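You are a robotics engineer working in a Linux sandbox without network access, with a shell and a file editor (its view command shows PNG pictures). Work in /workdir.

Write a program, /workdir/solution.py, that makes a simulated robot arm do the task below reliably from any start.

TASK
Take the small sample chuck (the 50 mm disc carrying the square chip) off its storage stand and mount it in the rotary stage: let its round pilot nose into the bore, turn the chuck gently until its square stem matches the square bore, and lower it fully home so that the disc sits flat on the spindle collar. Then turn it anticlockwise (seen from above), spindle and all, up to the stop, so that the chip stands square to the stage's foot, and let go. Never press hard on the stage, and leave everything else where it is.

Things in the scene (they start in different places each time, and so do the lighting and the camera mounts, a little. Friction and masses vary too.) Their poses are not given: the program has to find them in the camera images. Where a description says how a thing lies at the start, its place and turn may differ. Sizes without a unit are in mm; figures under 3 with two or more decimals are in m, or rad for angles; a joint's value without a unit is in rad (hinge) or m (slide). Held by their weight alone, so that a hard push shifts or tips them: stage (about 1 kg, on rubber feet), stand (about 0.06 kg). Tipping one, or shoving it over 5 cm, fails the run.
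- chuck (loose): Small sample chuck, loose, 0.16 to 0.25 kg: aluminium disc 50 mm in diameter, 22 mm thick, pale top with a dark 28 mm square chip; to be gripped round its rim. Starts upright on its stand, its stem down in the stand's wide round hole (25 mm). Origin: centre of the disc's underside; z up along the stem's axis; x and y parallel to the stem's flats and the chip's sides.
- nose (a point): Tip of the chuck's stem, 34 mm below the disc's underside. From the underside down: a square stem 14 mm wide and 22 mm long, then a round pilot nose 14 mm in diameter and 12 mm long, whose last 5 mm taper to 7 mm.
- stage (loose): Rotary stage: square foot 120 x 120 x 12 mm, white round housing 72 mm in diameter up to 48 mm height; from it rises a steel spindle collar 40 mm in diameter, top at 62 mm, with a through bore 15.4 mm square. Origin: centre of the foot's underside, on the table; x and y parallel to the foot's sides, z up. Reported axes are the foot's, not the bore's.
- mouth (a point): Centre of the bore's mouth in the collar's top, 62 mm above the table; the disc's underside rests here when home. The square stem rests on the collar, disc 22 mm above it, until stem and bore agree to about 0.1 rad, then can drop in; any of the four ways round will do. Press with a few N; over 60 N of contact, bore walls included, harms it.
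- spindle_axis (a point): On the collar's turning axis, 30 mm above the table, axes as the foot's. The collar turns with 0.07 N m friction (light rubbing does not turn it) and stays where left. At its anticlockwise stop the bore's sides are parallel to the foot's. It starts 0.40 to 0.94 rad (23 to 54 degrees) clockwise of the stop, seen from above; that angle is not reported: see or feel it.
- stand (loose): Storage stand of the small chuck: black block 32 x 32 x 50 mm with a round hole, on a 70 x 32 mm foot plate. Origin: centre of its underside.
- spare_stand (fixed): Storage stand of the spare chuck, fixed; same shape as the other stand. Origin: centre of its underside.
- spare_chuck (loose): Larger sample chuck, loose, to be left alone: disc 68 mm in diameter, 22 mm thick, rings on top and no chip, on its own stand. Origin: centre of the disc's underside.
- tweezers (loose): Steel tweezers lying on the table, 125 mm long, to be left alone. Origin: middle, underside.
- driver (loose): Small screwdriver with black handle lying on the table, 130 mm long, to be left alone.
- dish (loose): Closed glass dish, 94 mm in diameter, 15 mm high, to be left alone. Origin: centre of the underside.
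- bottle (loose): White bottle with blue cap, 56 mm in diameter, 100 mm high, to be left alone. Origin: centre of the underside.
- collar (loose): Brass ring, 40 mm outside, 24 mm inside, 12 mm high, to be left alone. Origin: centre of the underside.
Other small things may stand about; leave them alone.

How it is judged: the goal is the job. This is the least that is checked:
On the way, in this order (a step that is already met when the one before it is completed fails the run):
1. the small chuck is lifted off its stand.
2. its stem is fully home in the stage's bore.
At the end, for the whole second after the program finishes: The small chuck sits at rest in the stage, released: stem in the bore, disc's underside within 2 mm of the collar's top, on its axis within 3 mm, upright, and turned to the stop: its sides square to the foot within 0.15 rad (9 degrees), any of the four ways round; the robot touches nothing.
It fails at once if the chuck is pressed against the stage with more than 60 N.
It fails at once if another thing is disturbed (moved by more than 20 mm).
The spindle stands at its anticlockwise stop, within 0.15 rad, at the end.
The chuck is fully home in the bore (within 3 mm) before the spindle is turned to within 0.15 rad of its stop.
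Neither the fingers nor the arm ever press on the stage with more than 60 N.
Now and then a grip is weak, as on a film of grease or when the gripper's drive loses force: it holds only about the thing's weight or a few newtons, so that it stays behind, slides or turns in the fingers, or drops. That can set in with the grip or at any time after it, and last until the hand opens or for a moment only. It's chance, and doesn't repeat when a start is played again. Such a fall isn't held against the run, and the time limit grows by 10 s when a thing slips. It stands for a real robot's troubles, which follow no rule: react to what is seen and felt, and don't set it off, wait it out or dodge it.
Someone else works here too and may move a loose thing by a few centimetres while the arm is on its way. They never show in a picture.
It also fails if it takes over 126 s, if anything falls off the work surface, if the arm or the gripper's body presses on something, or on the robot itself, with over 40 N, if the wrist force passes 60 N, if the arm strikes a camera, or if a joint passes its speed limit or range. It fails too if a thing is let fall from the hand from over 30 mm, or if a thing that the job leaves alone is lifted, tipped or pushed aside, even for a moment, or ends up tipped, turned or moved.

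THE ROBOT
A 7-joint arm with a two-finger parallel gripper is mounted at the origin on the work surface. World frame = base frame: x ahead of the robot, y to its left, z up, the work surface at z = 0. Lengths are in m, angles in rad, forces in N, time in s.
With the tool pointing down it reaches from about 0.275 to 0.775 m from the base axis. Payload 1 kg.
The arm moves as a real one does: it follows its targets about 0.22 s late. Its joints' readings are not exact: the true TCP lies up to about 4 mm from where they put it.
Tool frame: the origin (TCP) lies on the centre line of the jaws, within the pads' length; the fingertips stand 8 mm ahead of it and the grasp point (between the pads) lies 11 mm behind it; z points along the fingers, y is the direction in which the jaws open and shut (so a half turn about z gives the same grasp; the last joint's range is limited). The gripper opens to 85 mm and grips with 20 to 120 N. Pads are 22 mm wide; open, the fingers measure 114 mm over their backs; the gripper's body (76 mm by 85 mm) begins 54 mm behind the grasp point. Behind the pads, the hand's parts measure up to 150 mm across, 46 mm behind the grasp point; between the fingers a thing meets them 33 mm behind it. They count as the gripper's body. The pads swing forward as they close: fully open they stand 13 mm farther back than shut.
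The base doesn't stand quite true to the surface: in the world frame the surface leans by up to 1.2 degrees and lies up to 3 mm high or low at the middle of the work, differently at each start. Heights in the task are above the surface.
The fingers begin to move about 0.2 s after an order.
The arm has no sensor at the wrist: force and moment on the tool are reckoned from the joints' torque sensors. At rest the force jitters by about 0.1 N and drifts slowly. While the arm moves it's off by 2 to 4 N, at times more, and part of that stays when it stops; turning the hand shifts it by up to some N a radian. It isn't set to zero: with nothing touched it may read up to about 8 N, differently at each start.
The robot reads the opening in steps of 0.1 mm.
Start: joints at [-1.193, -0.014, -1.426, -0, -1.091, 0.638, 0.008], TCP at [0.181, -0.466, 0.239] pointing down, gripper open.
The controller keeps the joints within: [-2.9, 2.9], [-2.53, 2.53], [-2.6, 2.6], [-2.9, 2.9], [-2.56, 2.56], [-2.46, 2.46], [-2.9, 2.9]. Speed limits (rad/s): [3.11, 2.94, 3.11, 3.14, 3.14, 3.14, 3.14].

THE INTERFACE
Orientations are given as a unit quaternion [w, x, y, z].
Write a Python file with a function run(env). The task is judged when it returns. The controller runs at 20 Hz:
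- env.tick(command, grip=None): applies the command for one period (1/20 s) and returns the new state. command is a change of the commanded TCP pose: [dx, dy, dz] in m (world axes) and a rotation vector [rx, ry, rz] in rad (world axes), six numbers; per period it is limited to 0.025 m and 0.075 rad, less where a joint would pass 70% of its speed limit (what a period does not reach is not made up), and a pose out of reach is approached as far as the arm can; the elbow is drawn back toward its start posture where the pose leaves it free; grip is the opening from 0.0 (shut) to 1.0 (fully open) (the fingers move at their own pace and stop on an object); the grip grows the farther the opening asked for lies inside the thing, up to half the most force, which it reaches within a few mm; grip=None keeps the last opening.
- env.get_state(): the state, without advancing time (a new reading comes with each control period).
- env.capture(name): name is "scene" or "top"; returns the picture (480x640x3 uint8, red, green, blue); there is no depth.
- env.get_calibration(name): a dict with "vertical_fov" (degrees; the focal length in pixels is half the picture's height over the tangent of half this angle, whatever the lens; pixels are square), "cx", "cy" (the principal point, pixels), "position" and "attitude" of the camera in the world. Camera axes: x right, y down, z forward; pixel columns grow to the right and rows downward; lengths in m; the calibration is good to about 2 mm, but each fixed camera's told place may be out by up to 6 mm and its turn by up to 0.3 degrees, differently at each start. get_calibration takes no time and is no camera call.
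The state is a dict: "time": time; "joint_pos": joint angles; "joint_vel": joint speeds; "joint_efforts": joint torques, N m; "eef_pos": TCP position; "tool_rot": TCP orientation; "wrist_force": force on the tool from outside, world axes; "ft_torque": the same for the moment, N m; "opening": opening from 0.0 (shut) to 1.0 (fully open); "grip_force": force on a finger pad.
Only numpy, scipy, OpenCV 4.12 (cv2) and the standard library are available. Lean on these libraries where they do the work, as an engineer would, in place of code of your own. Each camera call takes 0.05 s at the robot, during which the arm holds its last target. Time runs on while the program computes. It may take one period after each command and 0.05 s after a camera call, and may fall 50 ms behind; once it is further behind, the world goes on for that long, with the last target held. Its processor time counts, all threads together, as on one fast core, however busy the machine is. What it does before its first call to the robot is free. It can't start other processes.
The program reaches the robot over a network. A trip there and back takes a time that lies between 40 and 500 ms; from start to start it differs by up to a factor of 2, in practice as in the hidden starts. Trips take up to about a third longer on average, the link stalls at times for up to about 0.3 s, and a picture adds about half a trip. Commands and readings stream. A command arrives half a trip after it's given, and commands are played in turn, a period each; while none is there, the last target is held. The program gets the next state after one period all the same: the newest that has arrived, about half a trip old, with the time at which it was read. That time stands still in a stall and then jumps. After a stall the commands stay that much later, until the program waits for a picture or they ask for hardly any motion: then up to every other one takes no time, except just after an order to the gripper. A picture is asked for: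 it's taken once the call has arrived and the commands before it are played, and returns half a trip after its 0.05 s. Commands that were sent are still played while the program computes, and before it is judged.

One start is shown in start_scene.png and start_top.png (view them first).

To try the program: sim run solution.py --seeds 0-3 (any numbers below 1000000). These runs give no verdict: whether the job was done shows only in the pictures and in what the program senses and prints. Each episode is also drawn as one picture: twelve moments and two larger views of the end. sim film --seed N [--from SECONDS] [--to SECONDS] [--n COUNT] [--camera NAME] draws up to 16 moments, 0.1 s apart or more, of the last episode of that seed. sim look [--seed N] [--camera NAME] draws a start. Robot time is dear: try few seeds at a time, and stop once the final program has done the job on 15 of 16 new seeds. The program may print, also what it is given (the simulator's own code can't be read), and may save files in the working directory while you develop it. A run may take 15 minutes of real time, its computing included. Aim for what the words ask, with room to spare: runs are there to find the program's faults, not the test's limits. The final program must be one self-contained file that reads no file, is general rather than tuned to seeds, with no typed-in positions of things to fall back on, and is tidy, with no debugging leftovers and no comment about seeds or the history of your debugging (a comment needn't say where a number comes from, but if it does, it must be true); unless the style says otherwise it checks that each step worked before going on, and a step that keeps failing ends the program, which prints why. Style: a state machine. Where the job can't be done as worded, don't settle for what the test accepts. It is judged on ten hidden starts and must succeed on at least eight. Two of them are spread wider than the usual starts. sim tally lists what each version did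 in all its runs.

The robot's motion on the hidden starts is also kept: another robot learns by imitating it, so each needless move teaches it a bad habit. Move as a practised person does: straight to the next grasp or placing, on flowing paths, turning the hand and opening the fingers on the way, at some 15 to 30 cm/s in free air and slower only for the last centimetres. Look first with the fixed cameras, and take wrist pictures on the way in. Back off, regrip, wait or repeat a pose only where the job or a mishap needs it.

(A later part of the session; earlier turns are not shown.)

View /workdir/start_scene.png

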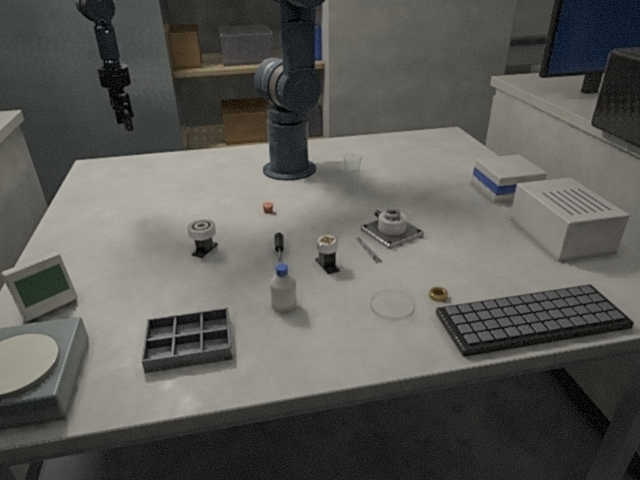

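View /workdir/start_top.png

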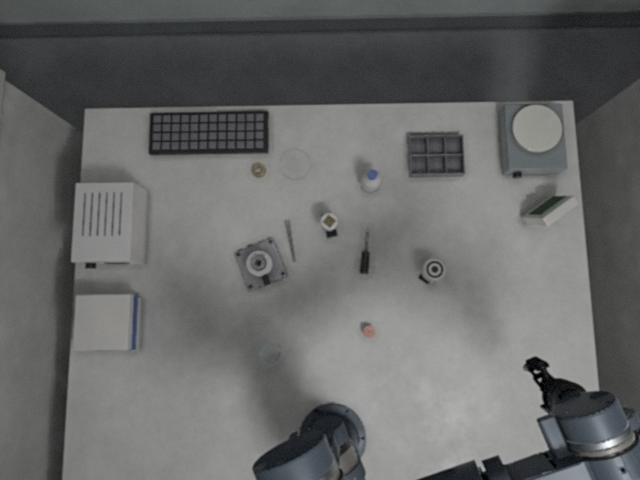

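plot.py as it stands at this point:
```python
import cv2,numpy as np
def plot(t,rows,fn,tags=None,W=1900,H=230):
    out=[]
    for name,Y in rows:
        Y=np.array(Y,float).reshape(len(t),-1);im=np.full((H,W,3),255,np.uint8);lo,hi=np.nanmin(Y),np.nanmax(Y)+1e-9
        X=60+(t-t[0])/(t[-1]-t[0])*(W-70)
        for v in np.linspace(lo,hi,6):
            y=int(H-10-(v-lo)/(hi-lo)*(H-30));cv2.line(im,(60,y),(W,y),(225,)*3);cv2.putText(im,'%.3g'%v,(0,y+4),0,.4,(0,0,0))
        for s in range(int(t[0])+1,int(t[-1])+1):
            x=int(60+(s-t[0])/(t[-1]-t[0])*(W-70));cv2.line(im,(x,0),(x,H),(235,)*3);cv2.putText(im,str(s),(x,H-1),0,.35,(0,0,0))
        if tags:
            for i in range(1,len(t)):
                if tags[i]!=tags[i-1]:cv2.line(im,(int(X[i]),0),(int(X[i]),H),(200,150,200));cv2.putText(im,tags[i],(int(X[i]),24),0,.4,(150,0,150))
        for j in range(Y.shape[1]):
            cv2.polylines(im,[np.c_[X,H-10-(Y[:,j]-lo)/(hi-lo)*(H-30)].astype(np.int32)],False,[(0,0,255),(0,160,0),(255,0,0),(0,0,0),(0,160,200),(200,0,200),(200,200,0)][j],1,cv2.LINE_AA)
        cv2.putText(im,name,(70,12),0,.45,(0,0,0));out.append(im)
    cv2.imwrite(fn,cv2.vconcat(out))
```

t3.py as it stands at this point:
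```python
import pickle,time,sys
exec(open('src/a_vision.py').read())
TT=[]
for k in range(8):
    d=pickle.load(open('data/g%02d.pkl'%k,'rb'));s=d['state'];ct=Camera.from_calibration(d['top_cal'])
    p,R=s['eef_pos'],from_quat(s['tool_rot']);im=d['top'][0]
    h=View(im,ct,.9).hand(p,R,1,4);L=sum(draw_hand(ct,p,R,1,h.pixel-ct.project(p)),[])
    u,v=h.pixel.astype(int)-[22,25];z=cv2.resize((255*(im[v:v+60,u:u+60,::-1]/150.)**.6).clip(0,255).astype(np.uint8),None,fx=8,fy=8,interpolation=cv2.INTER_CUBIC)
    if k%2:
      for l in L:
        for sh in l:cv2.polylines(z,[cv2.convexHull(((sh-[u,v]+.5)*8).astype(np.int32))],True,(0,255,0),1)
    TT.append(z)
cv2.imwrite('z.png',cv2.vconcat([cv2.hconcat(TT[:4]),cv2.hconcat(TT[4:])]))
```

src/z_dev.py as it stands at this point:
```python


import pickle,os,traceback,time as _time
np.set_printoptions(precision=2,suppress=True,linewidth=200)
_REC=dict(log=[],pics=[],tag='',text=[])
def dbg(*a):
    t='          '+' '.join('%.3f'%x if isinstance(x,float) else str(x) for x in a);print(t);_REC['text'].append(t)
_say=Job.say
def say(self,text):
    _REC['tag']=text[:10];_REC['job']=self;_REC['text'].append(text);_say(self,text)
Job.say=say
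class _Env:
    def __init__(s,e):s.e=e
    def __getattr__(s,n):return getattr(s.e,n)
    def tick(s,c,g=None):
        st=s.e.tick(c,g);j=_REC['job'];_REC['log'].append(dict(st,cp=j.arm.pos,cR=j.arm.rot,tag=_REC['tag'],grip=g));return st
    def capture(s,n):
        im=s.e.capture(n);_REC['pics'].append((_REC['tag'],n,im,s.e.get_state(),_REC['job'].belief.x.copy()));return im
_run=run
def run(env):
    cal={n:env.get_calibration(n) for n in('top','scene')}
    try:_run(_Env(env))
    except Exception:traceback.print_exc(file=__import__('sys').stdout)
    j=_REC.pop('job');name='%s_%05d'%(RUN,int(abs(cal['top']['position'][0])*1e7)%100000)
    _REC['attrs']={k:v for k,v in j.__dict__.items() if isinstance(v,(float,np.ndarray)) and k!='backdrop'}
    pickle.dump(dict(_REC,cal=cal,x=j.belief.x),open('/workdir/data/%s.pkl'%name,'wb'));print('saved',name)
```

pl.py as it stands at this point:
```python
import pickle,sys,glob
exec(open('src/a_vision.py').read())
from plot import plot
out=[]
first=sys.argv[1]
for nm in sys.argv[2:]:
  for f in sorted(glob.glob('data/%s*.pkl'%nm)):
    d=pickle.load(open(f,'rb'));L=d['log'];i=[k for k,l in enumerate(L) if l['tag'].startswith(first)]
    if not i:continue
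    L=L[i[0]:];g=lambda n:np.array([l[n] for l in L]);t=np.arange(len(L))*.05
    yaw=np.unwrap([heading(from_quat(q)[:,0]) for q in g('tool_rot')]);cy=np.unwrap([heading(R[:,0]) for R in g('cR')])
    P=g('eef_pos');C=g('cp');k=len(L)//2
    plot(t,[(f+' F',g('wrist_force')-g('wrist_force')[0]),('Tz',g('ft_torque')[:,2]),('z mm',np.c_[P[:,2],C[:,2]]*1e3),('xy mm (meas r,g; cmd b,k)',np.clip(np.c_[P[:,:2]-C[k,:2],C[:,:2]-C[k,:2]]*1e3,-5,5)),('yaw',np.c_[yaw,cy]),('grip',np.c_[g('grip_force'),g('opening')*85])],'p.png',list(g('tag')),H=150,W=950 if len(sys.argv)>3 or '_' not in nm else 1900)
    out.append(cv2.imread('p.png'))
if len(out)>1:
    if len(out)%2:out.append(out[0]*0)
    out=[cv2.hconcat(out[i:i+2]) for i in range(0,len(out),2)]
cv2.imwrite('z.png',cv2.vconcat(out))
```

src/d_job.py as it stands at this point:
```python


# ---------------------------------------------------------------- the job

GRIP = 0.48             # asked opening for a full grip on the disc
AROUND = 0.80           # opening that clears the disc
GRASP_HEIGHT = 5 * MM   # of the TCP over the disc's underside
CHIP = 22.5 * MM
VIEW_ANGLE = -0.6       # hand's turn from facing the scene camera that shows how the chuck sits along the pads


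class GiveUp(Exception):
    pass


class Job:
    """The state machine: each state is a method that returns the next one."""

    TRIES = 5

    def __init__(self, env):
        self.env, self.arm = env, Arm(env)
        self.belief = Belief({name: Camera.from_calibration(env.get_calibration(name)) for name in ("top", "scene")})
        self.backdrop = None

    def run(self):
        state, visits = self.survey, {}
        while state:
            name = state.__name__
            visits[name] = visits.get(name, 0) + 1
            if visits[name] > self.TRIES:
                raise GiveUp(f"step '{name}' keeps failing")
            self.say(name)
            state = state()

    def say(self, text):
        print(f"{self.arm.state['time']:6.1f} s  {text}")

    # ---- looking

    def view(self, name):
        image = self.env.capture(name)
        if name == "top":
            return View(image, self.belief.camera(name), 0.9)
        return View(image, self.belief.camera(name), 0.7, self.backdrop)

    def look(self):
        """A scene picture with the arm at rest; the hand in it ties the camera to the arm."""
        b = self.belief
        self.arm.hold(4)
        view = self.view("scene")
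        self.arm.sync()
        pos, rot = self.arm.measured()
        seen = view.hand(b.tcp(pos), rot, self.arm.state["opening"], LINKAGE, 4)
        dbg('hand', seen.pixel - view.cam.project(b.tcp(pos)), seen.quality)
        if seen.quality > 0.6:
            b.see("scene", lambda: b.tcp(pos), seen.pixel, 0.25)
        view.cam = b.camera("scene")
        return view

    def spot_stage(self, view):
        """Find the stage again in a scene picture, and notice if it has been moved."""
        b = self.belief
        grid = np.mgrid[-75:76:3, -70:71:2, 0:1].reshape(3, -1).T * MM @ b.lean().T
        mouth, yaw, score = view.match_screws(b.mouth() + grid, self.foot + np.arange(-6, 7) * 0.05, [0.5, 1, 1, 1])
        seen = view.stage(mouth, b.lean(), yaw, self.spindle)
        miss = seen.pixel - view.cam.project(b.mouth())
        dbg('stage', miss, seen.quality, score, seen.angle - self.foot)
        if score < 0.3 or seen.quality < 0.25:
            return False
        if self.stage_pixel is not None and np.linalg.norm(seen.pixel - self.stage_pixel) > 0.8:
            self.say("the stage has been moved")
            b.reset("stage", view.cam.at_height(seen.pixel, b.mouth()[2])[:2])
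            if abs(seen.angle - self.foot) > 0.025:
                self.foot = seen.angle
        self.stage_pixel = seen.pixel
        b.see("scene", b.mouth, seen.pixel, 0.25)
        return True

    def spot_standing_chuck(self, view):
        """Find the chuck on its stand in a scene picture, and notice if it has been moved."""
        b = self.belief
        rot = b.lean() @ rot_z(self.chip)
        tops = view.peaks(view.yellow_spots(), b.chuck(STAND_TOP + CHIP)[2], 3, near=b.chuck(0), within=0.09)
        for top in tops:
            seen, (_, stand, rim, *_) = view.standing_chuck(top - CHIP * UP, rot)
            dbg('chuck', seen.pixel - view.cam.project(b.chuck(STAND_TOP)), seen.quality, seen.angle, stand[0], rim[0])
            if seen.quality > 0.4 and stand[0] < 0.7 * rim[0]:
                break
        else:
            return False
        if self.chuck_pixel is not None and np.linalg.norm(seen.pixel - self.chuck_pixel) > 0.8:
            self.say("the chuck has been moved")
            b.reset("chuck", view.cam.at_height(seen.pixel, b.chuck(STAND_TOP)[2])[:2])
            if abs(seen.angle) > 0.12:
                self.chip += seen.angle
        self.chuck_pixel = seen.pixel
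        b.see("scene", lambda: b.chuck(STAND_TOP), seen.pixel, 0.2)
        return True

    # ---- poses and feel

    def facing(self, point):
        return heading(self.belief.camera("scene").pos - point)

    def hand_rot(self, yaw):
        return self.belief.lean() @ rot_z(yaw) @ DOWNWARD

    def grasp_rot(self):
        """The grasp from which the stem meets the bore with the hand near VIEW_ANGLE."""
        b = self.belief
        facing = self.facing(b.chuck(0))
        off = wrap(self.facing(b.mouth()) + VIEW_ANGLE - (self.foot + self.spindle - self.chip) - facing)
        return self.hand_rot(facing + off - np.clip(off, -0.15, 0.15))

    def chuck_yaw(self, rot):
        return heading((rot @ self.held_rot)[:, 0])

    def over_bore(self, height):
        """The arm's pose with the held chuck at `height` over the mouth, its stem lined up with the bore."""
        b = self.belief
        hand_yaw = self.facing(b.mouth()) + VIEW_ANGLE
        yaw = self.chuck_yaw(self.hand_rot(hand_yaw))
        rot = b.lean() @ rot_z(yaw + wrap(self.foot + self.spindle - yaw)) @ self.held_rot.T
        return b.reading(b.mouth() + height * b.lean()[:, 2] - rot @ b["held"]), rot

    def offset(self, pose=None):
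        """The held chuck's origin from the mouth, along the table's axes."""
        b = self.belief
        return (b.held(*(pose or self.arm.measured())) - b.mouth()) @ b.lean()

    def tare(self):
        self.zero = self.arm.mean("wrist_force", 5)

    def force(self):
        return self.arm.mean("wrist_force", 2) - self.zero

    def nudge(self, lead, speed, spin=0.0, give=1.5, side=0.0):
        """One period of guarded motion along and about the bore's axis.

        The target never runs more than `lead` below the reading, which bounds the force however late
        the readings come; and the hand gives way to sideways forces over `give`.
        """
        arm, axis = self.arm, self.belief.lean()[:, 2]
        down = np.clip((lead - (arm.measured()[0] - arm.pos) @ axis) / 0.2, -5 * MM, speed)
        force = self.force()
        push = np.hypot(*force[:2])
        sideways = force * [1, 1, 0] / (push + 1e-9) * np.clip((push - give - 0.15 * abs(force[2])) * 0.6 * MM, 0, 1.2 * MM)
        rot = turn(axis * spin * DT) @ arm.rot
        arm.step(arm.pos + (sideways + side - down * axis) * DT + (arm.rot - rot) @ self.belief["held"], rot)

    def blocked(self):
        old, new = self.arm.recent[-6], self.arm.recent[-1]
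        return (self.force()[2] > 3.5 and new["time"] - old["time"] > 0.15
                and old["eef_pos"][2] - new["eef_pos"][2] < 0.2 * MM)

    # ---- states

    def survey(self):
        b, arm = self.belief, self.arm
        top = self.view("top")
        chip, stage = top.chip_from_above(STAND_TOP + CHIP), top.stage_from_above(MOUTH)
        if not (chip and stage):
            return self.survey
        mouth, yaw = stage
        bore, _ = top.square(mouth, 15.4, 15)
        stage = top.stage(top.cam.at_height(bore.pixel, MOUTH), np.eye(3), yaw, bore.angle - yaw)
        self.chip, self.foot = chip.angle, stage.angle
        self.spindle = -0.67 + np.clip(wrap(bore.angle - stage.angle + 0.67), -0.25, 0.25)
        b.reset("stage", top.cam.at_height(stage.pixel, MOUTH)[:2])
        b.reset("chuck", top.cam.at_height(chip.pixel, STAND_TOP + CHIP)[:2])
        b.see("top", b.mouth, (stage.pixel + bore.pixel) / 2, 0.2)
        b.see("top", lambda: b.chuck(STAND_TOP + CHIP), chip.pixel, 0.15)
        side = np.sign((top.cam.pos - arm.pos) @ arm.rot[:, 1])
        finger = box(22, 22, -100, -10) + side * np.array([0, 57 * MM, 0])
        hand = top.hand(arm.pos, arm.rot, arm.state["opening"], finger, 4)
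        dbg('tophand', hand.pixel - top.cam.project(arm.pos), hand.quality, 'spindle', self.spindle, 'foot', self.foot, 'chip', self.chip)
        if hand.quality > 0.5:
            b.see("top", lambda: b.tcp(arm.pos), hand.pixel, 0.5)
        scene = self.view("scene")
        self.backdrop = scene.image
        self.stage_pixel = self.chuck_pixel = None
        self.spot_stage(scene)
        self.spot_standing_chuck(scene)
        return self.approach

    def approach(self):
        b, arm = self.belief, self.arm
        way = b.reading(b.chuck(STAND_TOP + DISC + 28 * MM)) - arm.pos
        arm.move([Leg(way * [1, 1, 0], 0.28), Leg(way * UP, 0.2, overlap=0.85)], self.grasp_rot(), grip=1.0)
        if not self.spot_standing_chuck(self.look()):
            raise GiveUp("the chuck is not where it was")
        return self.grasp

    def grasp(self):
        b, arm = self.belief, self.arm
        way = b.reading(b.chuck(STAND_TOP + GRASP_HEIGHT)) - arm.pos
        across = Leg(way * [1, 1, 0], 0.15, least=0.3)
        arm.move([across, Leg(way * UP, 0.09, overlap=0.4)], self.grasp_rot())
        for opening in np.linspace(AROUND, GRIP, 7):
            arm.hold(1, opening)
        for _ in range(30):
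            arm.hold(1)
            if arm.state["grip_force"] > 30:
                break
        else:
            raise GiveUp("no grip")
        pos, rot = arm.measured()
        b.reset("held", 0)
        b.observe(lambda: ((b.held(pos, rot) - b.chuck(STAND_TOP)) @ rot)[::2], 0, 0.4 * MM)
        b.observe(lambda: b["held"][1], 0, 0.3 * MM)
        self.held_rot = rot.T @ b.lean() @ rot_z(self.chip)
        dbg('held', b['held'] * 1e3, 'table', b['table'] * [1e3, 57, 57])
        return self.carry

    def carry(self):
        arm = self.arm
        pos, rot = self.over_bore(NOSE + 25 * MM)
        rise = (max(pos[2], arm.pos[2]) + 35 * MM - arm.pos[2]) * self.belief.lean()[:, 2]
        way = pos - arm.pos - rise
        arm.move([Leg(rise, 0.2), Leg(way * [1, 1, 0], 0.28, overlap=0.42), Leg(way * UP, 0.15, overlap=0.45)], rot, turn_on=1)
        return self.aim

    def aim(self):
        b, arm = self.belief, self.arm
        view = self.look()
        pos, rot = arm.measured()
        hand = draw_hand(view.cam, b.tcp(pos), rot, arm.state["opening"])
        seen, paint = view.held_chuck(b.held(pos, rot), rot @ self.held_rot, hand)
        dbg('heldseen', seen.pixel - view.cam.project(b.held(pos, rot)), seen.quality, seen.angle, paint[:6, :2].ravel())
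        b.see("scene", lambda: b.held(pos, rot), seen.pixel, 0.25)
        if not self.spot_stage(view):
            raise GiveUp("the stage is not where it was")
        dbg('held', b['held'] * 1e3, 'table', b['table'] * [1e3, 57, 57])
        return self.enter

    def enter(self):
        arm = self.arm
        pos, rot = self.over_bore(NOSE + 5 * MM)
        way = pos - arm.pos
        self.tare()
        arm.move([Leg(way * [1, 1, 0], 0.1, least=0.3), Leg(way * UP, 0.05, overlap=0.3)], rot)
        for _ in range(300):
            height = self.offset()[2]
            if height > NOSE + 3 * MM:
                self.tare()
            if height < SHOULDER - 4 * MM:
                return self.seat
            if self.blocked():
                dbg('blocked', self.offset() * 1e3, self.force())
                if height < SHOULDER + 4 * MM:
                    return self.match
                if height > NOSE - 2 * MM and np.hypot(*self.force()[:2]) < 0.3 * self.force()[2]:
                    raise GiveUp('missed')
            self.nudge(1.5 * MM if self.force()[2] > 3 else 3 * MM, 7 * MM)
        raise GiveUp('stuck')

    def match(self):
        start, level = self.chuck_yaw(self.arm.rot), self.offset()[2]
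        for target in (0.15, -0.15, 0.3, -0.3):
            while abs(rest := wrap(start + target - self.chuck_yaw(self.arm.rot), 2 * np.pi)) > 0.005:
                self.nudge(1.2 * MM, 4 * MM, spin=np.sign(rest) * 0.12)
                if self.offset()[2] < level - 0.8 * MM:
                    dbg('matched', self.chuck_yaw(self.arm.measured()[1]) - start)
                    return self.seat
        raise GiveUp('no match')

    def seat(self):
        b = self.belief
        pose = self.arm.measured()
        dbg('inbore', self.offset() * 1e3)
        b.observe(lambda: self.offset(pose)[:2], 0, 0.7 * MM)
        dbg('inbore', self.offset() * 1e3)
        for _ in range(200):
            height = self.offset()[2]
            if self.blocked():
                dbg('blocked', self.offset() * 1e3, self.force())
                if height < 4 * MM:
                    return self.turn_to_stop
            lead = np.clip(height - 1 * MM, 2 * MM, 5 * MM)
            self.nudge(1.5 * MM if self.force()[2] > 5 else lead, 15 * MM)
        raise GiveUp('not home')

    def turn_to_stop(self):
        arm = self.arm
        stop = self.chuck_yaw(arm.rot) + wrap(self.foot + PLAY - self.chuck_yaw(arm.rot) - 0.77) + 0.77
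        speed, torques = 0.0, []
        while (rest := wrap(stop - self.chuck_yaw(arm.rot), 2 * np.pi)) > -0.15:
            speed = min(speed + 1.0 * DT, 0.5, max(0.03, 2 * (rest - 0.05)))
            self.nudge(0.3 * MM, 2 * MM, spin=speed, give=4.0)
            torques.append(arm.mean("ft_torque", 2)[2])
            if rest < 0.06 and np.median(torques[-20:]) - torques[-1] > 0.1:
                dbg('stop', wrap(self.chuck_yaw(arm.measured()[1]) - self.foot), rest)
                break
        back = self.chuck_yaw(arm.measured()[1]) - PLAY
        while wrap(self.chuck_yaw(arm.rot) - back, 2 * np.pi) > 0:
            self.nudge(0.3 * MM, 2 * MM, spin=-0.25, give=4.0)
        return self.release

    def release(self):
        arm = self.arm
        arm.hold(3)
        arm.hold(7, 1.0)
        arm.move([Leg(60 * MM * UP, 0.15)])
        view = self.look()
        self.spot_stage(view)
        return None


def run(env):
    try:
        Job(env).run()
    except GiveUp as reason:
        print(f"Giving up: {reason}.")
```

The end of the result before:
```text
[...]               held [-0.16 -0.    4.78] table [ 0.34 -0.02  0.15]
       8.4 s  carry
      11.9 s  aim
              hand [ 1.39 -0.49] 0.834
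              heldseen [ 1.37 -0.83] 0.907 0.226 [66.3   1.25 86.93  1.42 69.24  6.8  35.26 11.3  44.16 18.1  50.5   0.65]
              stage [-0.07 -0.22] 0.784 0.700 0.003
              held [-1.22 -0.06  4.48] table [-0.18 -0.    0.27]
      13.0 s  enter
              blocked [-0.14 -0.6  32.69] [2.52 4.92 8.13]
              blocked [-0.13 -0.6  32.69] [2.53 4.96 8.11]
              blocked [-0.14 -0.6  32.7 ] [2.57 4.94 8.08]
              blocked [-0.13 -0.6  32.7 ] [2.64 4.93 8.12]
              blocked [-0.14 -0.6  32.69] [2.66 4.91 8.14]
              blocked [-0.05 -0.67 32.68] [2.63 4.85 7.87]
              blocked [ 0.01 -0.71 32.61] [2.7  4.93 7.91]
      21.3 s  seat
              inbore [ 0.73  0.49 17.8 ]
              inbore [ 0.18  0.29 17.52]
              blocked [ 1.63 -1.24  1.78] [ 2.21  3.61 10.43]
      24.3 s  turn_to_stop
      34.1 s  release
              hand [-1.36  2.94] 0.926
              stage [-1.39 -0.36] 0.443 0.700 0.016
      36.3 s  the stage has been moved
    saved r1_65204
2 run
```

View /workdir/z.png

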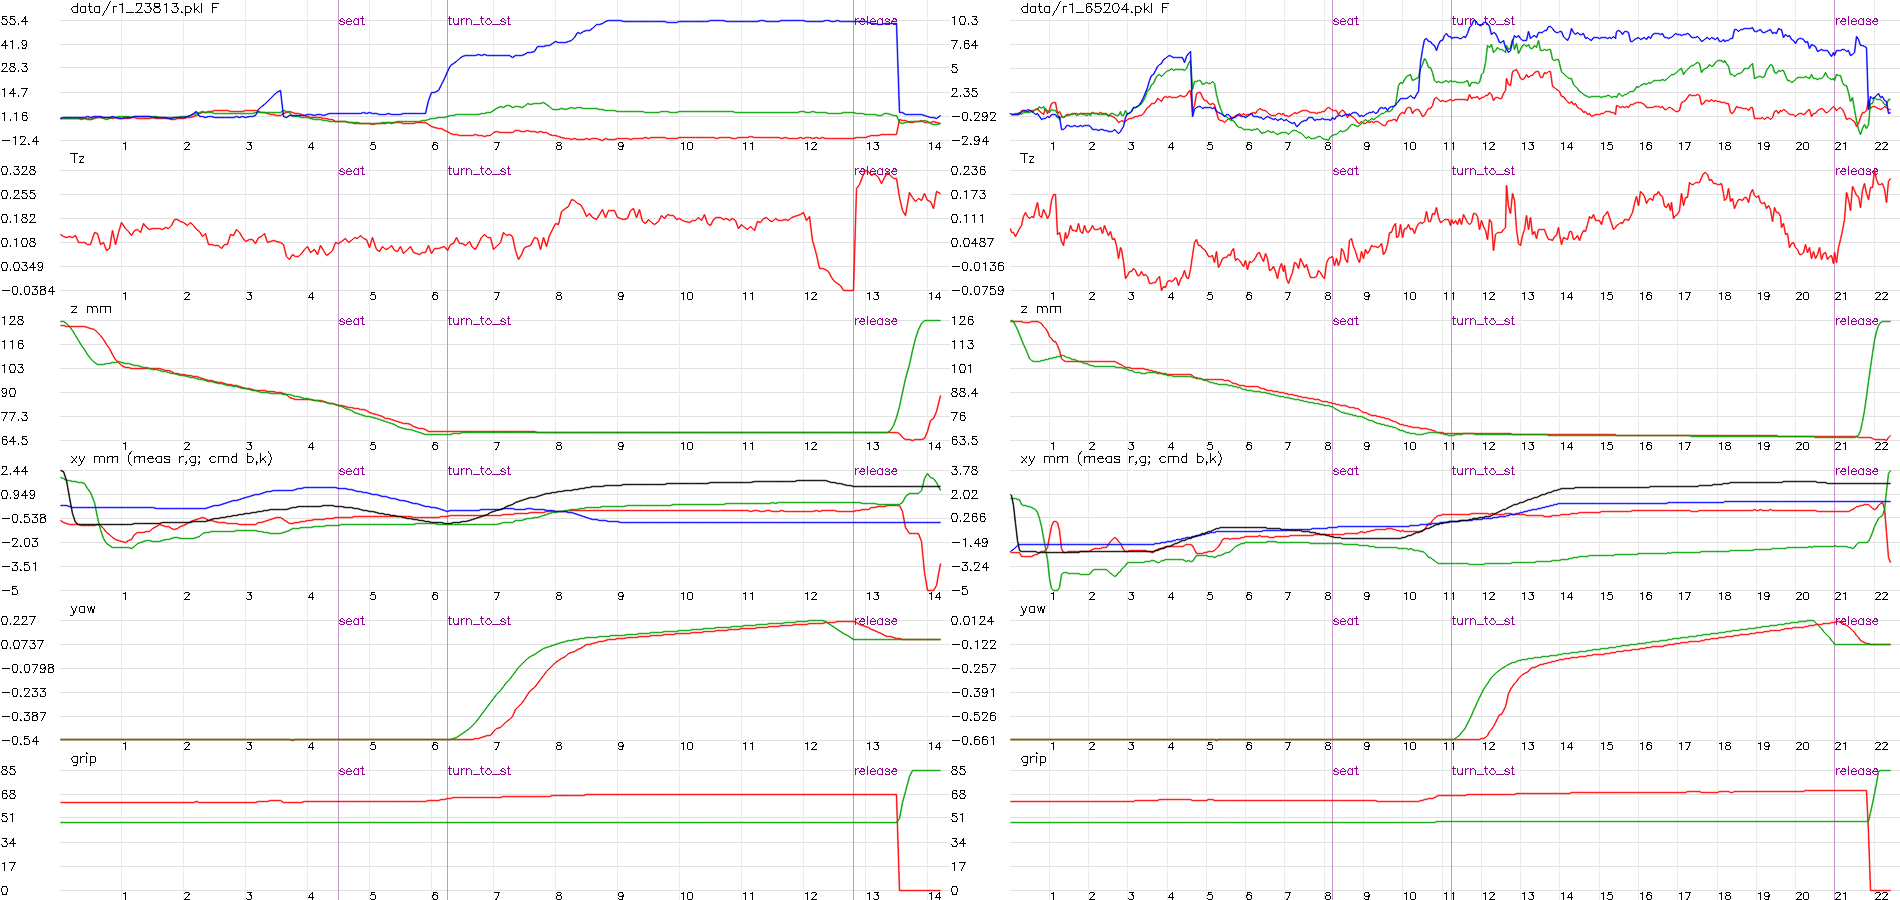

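```bash
cd /workdir; cat > v5.py <<'E'
import pickle
exec(open('src/a_vision.py').read())
from plot import plot
O=[]
for f,tag in(('e00','touch'),('r1_23813','enter'),('r1_65204','enter')):
    d=pickle.load(open('data/%s.pkl'%f,'rb'));L=d['log'];i=[k for k,l in enumerate(L) if l['tag']==tag][0];L=L[i:]
    g=lambda n:np.array([l[n] for l in L]);t=np.arange(len(L))*.05
    er=Rotation.from_matrix(np.array([from_quat(q) for q in g('tool_rot')])@g('cR').transpose(0,2,1)).as_rotvec()
    plot(t,[('F',g('wrist_force')),('eff',(g('joint_efforts')-g('joint_efforts')[30])[:,:6]),('err',np.clip((g('eef_pos')-g('cp'))*1e3,-5,5)),('roterr',np.clip(er[:,:2],-.02,.02))],'p.png',list(g('tag')),H=170)
    O.append(cv2.imread('p.png'))
cv2.imwrite('z.png',cv2.vconcat(O))
E
python3 v5.py; ls -t pics | head -3
```

View /workdir/z.png

```text
film_17_1.png
film_17_0.png
film_15_4.png
```

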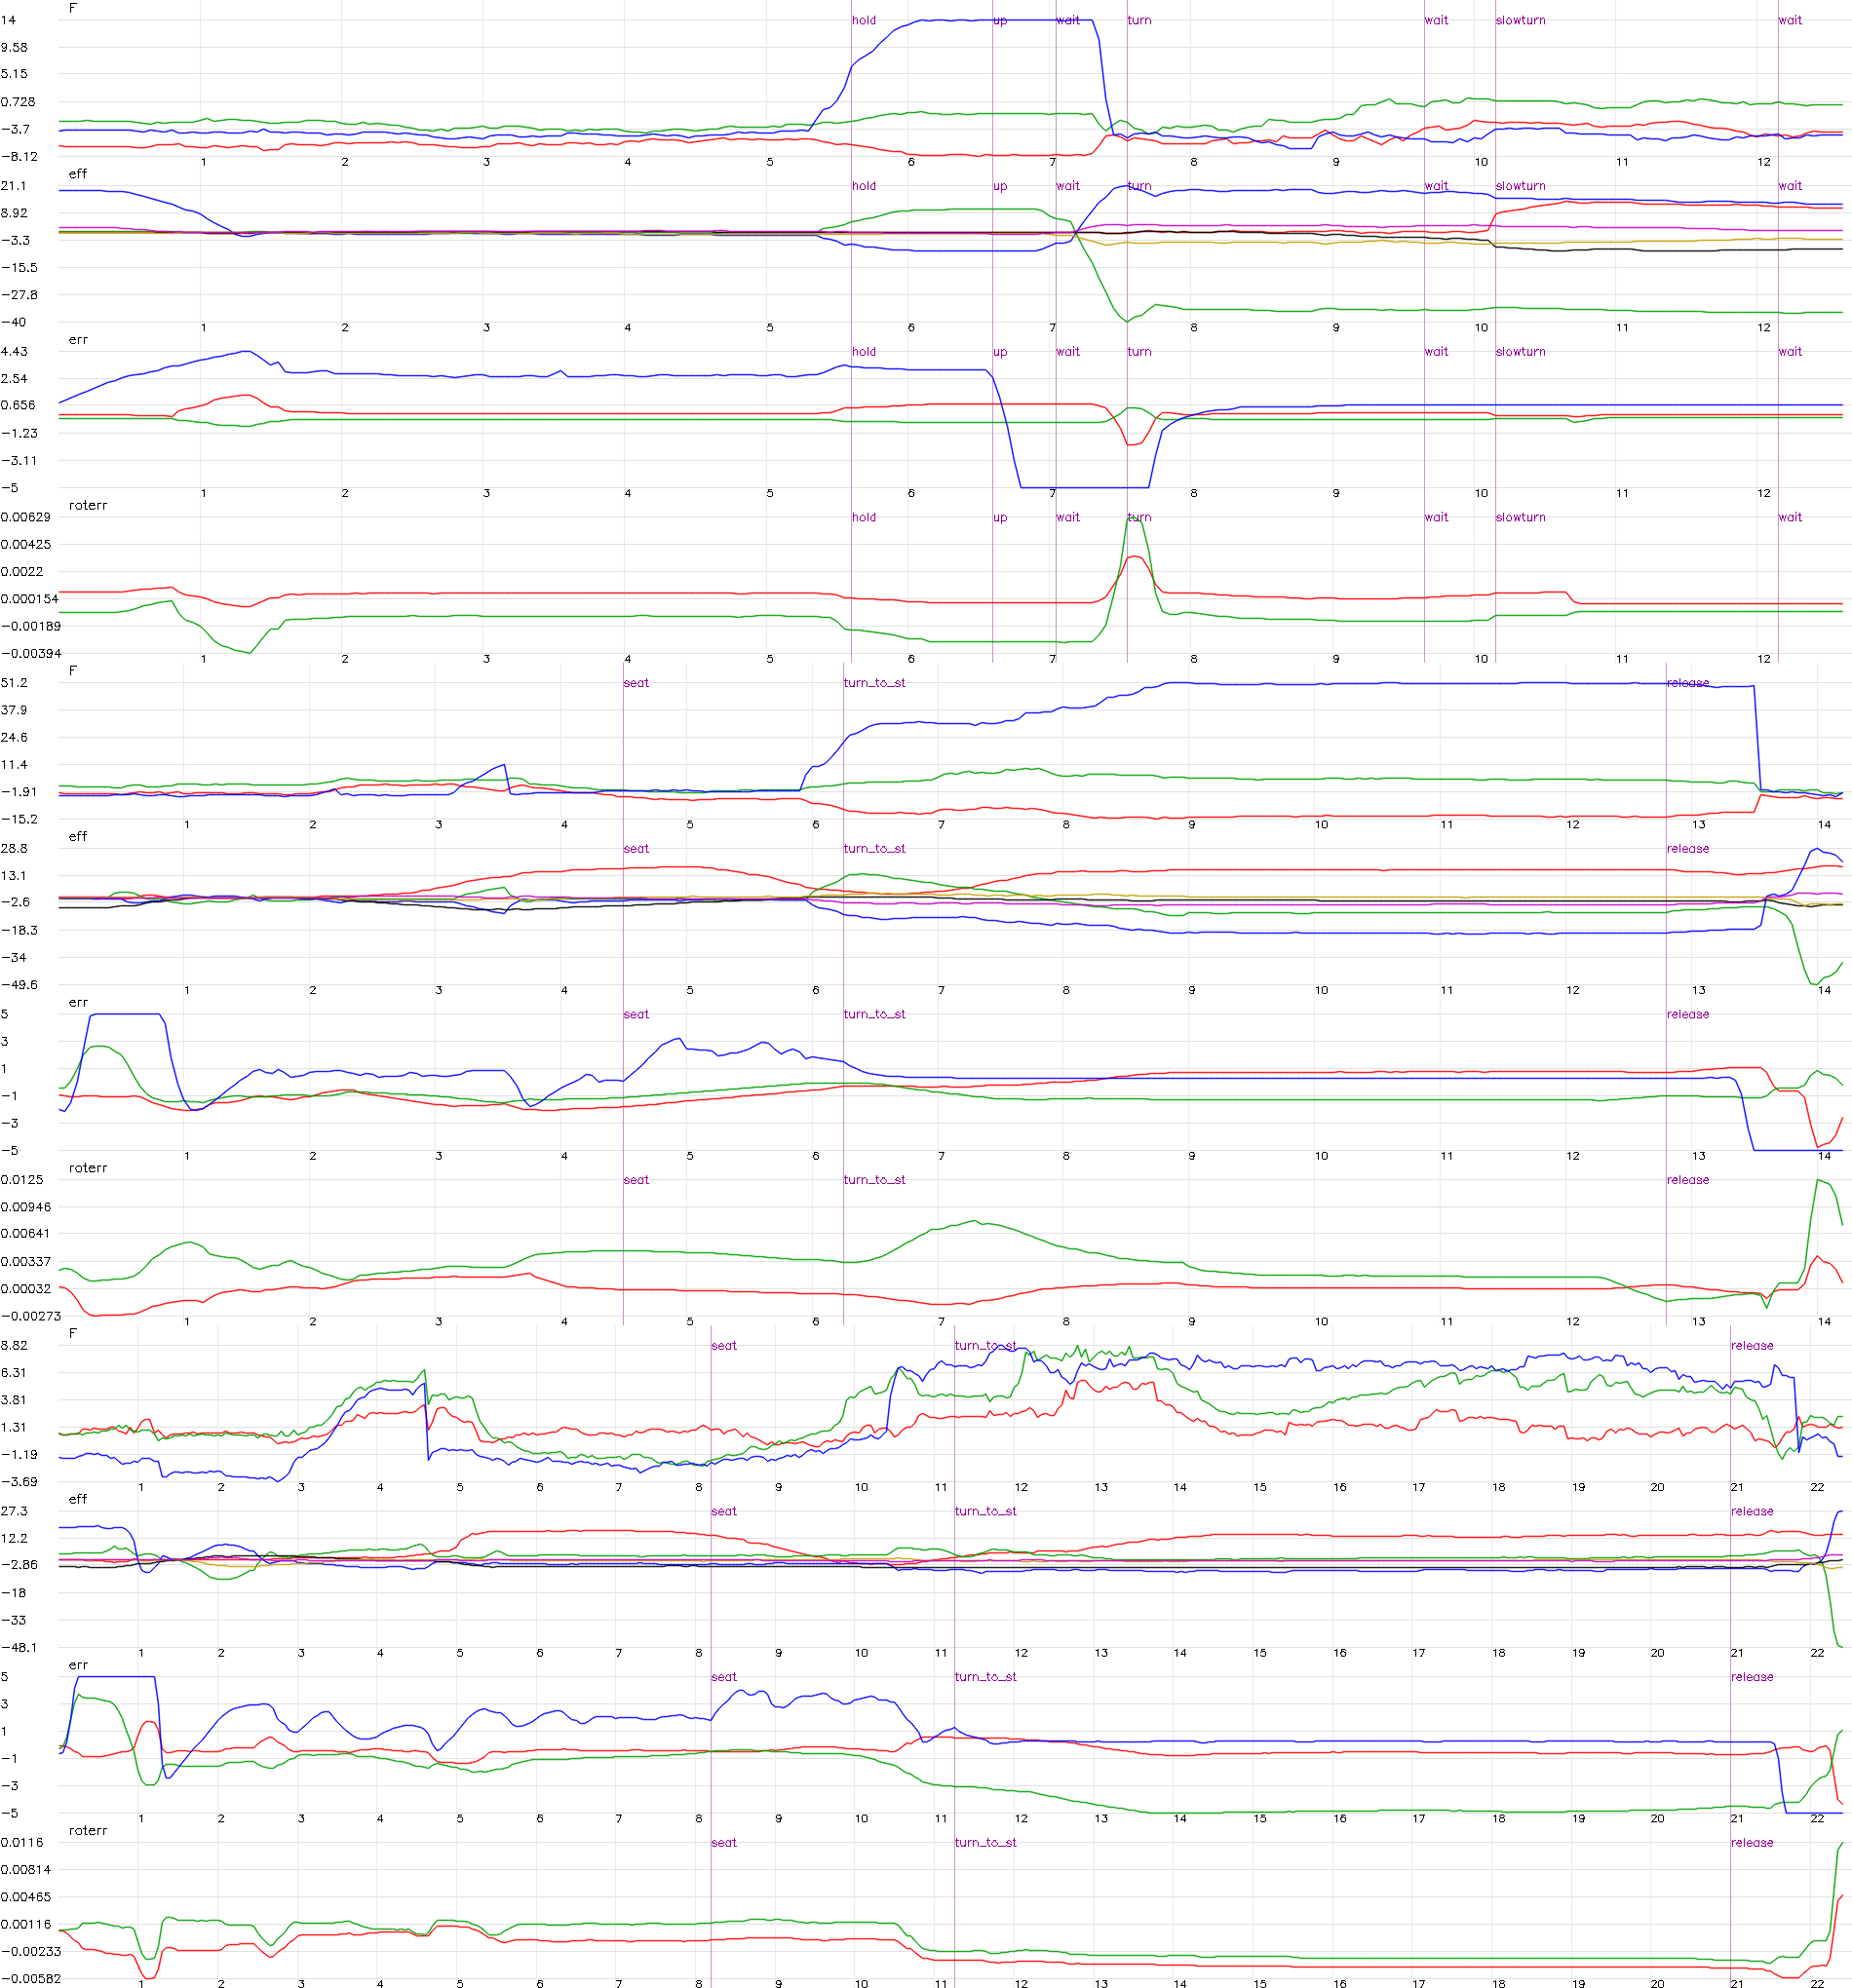

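View /workdir/pics/film_17_1.png

```bash
cd /workdir; cat > pv.py <<'E'
import pickle,sys,glob
exec(open('src/a_vision.py').read())
rows=[]
for nm in sys.argv[1:]:
  for f in sorted(glob.glob('data/%s*.pkl'%nm)):
    d=pickle.load(open(f,'rb'));T=[]
    for tag,n,im,s,x in d['pics'][2:]:
        cam=Camera.from_calibration(d['cal'][n]);p=s['eef_pos']*[1,1,0]+[0,0,.085];u,v=cam.project(p).astype(int);r=40
        z=cv2.resize((255*(cv2.copyMakeBorder(im,r,r,r,r,0)[v:v+2*r,u:u+2*r,::-1]/210.)**.75).clip(0,255).astype(np.uint8),(480,480),interpolation=cv2.INTER_CUBIC)
        cv2.putText(z,f[5:-4]+' '+tag,(0,15),0,.6,(0,0,255));T.append(z)
    while len(T)%4:T.append(np.zeros((480,480,3),np.uint8))
    rows+=[cv2.hconcat(T[i:i+4]) for i in range(0,len(T),4)]
cv2.imwrite('z2.png',cv2.vconcat(rows))
E
python3 pv.py r1; python3 -c "
import pickle,numpy as np
np.set_printoptions(precision=2,suppress=True,linewidth=200)
d=pickle.load(open('data/r1_65204.pkl','rb'))
L=[l for l in d['log'] if l['tag'] in('seat','turn_to_st')]
for l in L[30:140:3]:print(round(l['time'],2),l['eef_pos']*1e3,l['cp']*1e3,l['wrist_force'],l['ft_torque'],round(l['opening']*85,1),round(l['grip_force'],1))
"
```

View /workdir/z2.png

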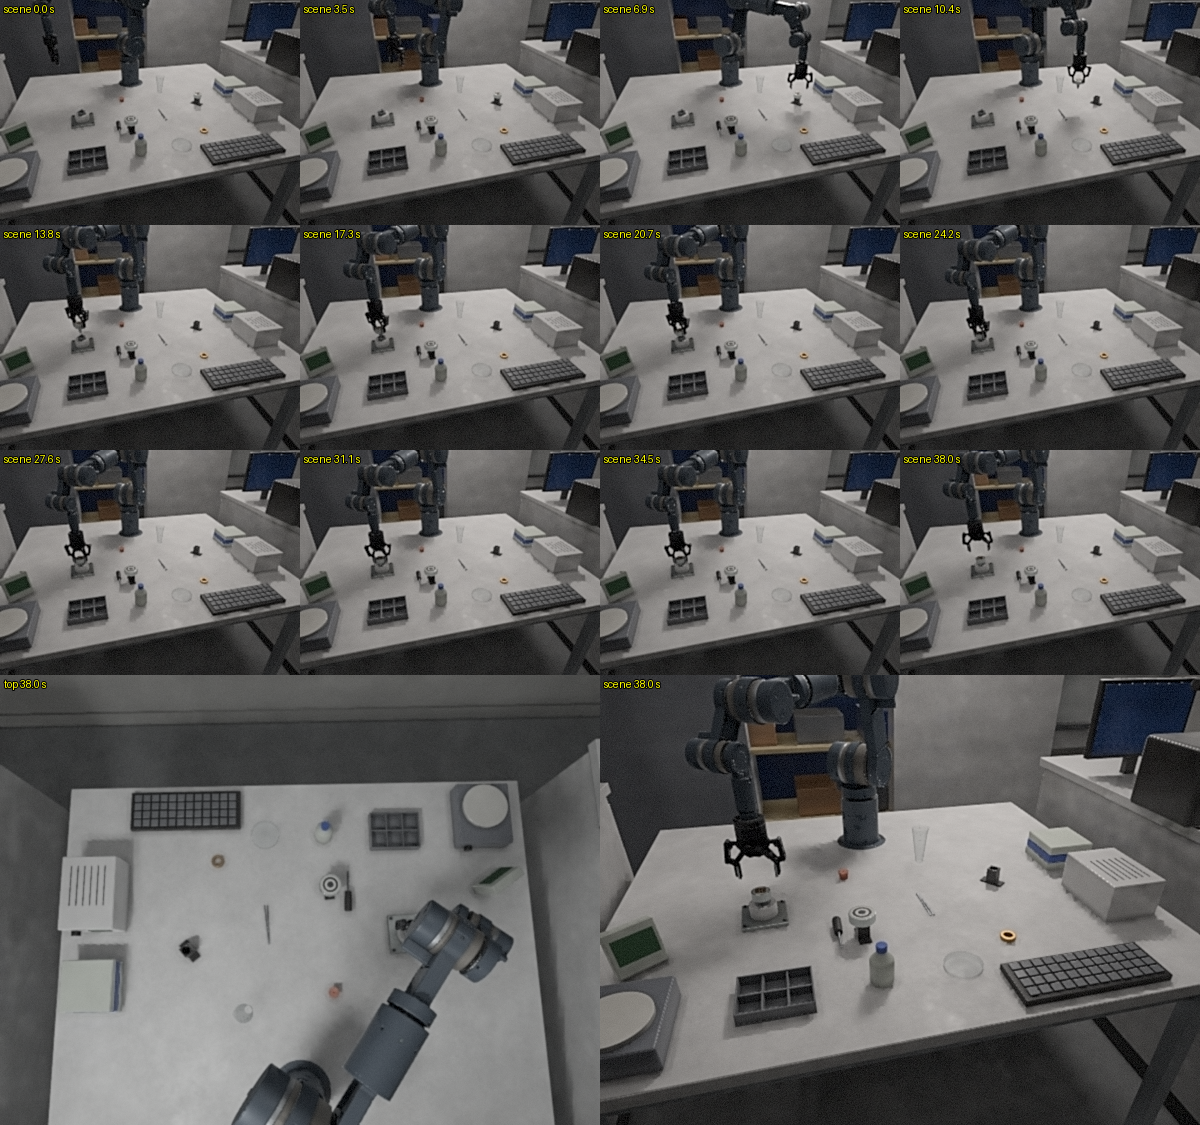

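```text
22.84 [ 470.87 -344.43   73.76] [ 471.06 -343.74   70.35] [-0.04  0.99 -0.74] [0.21 0.25 0.07] 48.1 62.9
23.0 [ 470.78 -344.44   72.39] [ 471.06 -343.73   69.4 ] [-0.09  2.28 -0.34] [0.37 0.15 0.06] 48.1 62.9
23.13 [ 470.73 -344.52   71.46] [ 471.06 -343.71   68.21] [0.81 3.93 0.14] [ 0.62 -0.02  0.06] 48.1 62.9
23.27 [ 470.69 -344.53   70.67] [ 471.08 -343.58   67.19] [1.4  4.87 0.26] [ 0.79 -0.04  0.09] 48.1 63.0
23.39 [ 470.68 -344.62   69.96] [ 471.13 -343.4    66.68] [1.08 4.36 0.22] [ 0.71 -0.01  0.07] 48.1 63.0
23.48 [ 470.66 -344.68   69.61] [ 471.18 -343.23   66.47] [0.89 5.64 4.13] [0.87 0.02 0.1 ] 48.1 63.3
23.68 [ 471.04 -344.93   69.26] [ 471.22 -343.06   66.93] [0.98 6.34 6.77] [1.   0.01 0.13] 48.1 64.0
23.77 [ 471.51 -345.29   68.62] [ 471.24 -342.88   67.36] [1.65 5.16 6.16] [ 0.79 -0.08  0.12] 48.1 64.9
24.01 [ 471.85 -345.56   67.33] [ 471.29 -342.72   67.19] [2.31 4.22 6.09] [ 0.63 -0.16  0.11] 48.2 66.7
24.18 [ 471.91 -345.59   67.11] [ 471.36 -342.61   66.4 ] [2.04 4.19 7.15] [ 0.64 -0.11  0.11] 48.2 67.1
24.32 [ 471.91 -345.59   67.08] [ 471.41 -342.53   65.95] [2.24 4.28 7.02] [ 0.63 -0.16  0.09] 48.2 67.1
24.48 [ 471.92 -345.59   67.08] [ 471.43 -342.49   66.27] [2.26 4.15 6.86] [ 0.62 -0.16  0.1 ] 48.2 67.1
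24.64 [ 471.91 -345.6    67.09] [ 471.46 -342.46   66.58] [2.25 4.1  6.76] [ 0.64 -0.14  0.09] 48.2 67.1
24.78 [ 471.94 -345.61   66.99] [ 471.5  -342.41   66.71] [2.19 4.3  7.32] [ 0.63 -0.14  0.1 ] 48.2 67.3
24.95 [ 472.   -345.66   66.73] [ 471.54 -342.33   66.68] [2.47 4.11 8.82] [ 0.65 -0.15  0.12] 48.2 67.8
25.05 [ 471.99 -345.66   66.72] [ 471.59 -342.24   66.55] [2.25 4.08 8.22] [ 0.68 -0.15  0.08] 48.2 67.8
25.17 [ 471.98 -345.62   66.71] [ 471.62 -342.17   66.48] [2.72 6.29 8.5 ] [ 1.   -0.21  0.08] 48.2 67.8
25.36 [ 471.97 -345.59   66.69] [ 471.66 -342.07   66.45] [2.81 8.22 7.26] [ 1.29 -0.19  0.1 ] 48.2 67.8
25.51 [ 471.97 -345.59   66.69] [ 471.73 -341.86   66.42] [2.54 7.91 6.87] [ 1.25 -0.15  0.07] 48.2 67.8
25.61 [ 471.97 -345.6    66.69] [ 471.8  -341.67   66.41] [2.97 7.55 6.57] [ 1.23 -0.23  0.08] 48.2 67.8
25.82 [ 471.99 -345.6    66.68] [ 471.87 -341.48   66.41] [3.93 7.68 5.19] [ 1.12 -0.42  0.14] 48.2 67.6
25.98 [ 471.92 -345.55   66.57] [ 471.96 -341.31   66.4 ] [5.53 7.68 7.13] [ 1.18 -0.56  0.16] 48.2 68.0
26.12 [ 471.92 -345.53   66.54] [ 472.06 -341.15   66.33] [4.65 7.73 6.79] [ 1.28 -0.51  0.04] 48.2 68.1
26.24 [ 471.88 -345.51   66.49] [ 472.17 -340.99   66.29] [5.02 7.98 6.6 ] [ 1.22 -0.52  0.12] 48.2 68.1
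26.45 [ 471.86 -345.49   66.42] [ 472.26 -340.83   66.25] [4.96 7.78 7.02] [ 1.27 -0.53  0.07] 48.2 68.3
26.58 [ 471.84 -345.46   66.38] [ 472.36 -340.68   66.19] [5.32 8.67 7.45] [ 1.45 -0.56  0.08] 48.2 68.4
26.68 [ 471.82 -345.47   66.35] [ 472.47 -340.52   66.13] [5.27 7.72 7.61] [ 1.24 -0.55  0.08] 48.2 68.5
26.8 [ 471.81 -345.44   66.32] [ 472.57 -340.37   66.09] [5.34 7.69 8.08] [ 1.29 -0.62  0.06] 48.2 68.5
26.98 [ 471.88 -345.37   66.31] [ 472.68 -340.22   66.06] [3.34 6.6  7.49] [ 1.05 -0.24  0.07] 48.2 68.5
27.18 [ 471.92 -345.31   66.31] [ 472.74 -340.11   66.04] [2.61 5.3  7.56] [ 0.86 -0.09  0.04] 48.2 68.5
27.31 [ 471.95 -345.27   66.3 ] [ 472.76 -340.07   66.03] [2.02 4.62 6.56] [0.71 0.06 0.06] 48.2 68.5
27.49 [ 472.02 -345.16   66.15] [ 472.76 -340.07   66.03] [1.76 3.81 7.4 ] [0.54 0.06 0.05] 48.2 68.8
27.62 [ 472.05 -345.11   66.13] [ 472.76 -340.06   65.94] [1.33 3.1  7.21] [0.4  0.12 0.05] 48.2 68.8
27.8 [ 472.09 -345.06   66.13] [ 472.76 -340.06   65.89] [0.95 2.66 6.75] [0.25 0.17 0.08] 48.2 68.8
27.95 [ 472.1  -345.03   66.12] [ 472.76 -340.05   65.87] [0.47 2.57 6.61] [0.22 0.27 0.11] 48.2 68.8
28.01 [ 472.11 -345.02   66.13] [ 472.76 -340.05   65.85] [0.58 2.51 6.93] [0.19 0.27 0.1 ] 48.2 68.8
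28.12 [ 472.12 -345.01   66.12] [ 472.77 -340.04   65.85] [0.78 2.5  6.86] [0.21 0.28 0.12] 48.2 68.8
```

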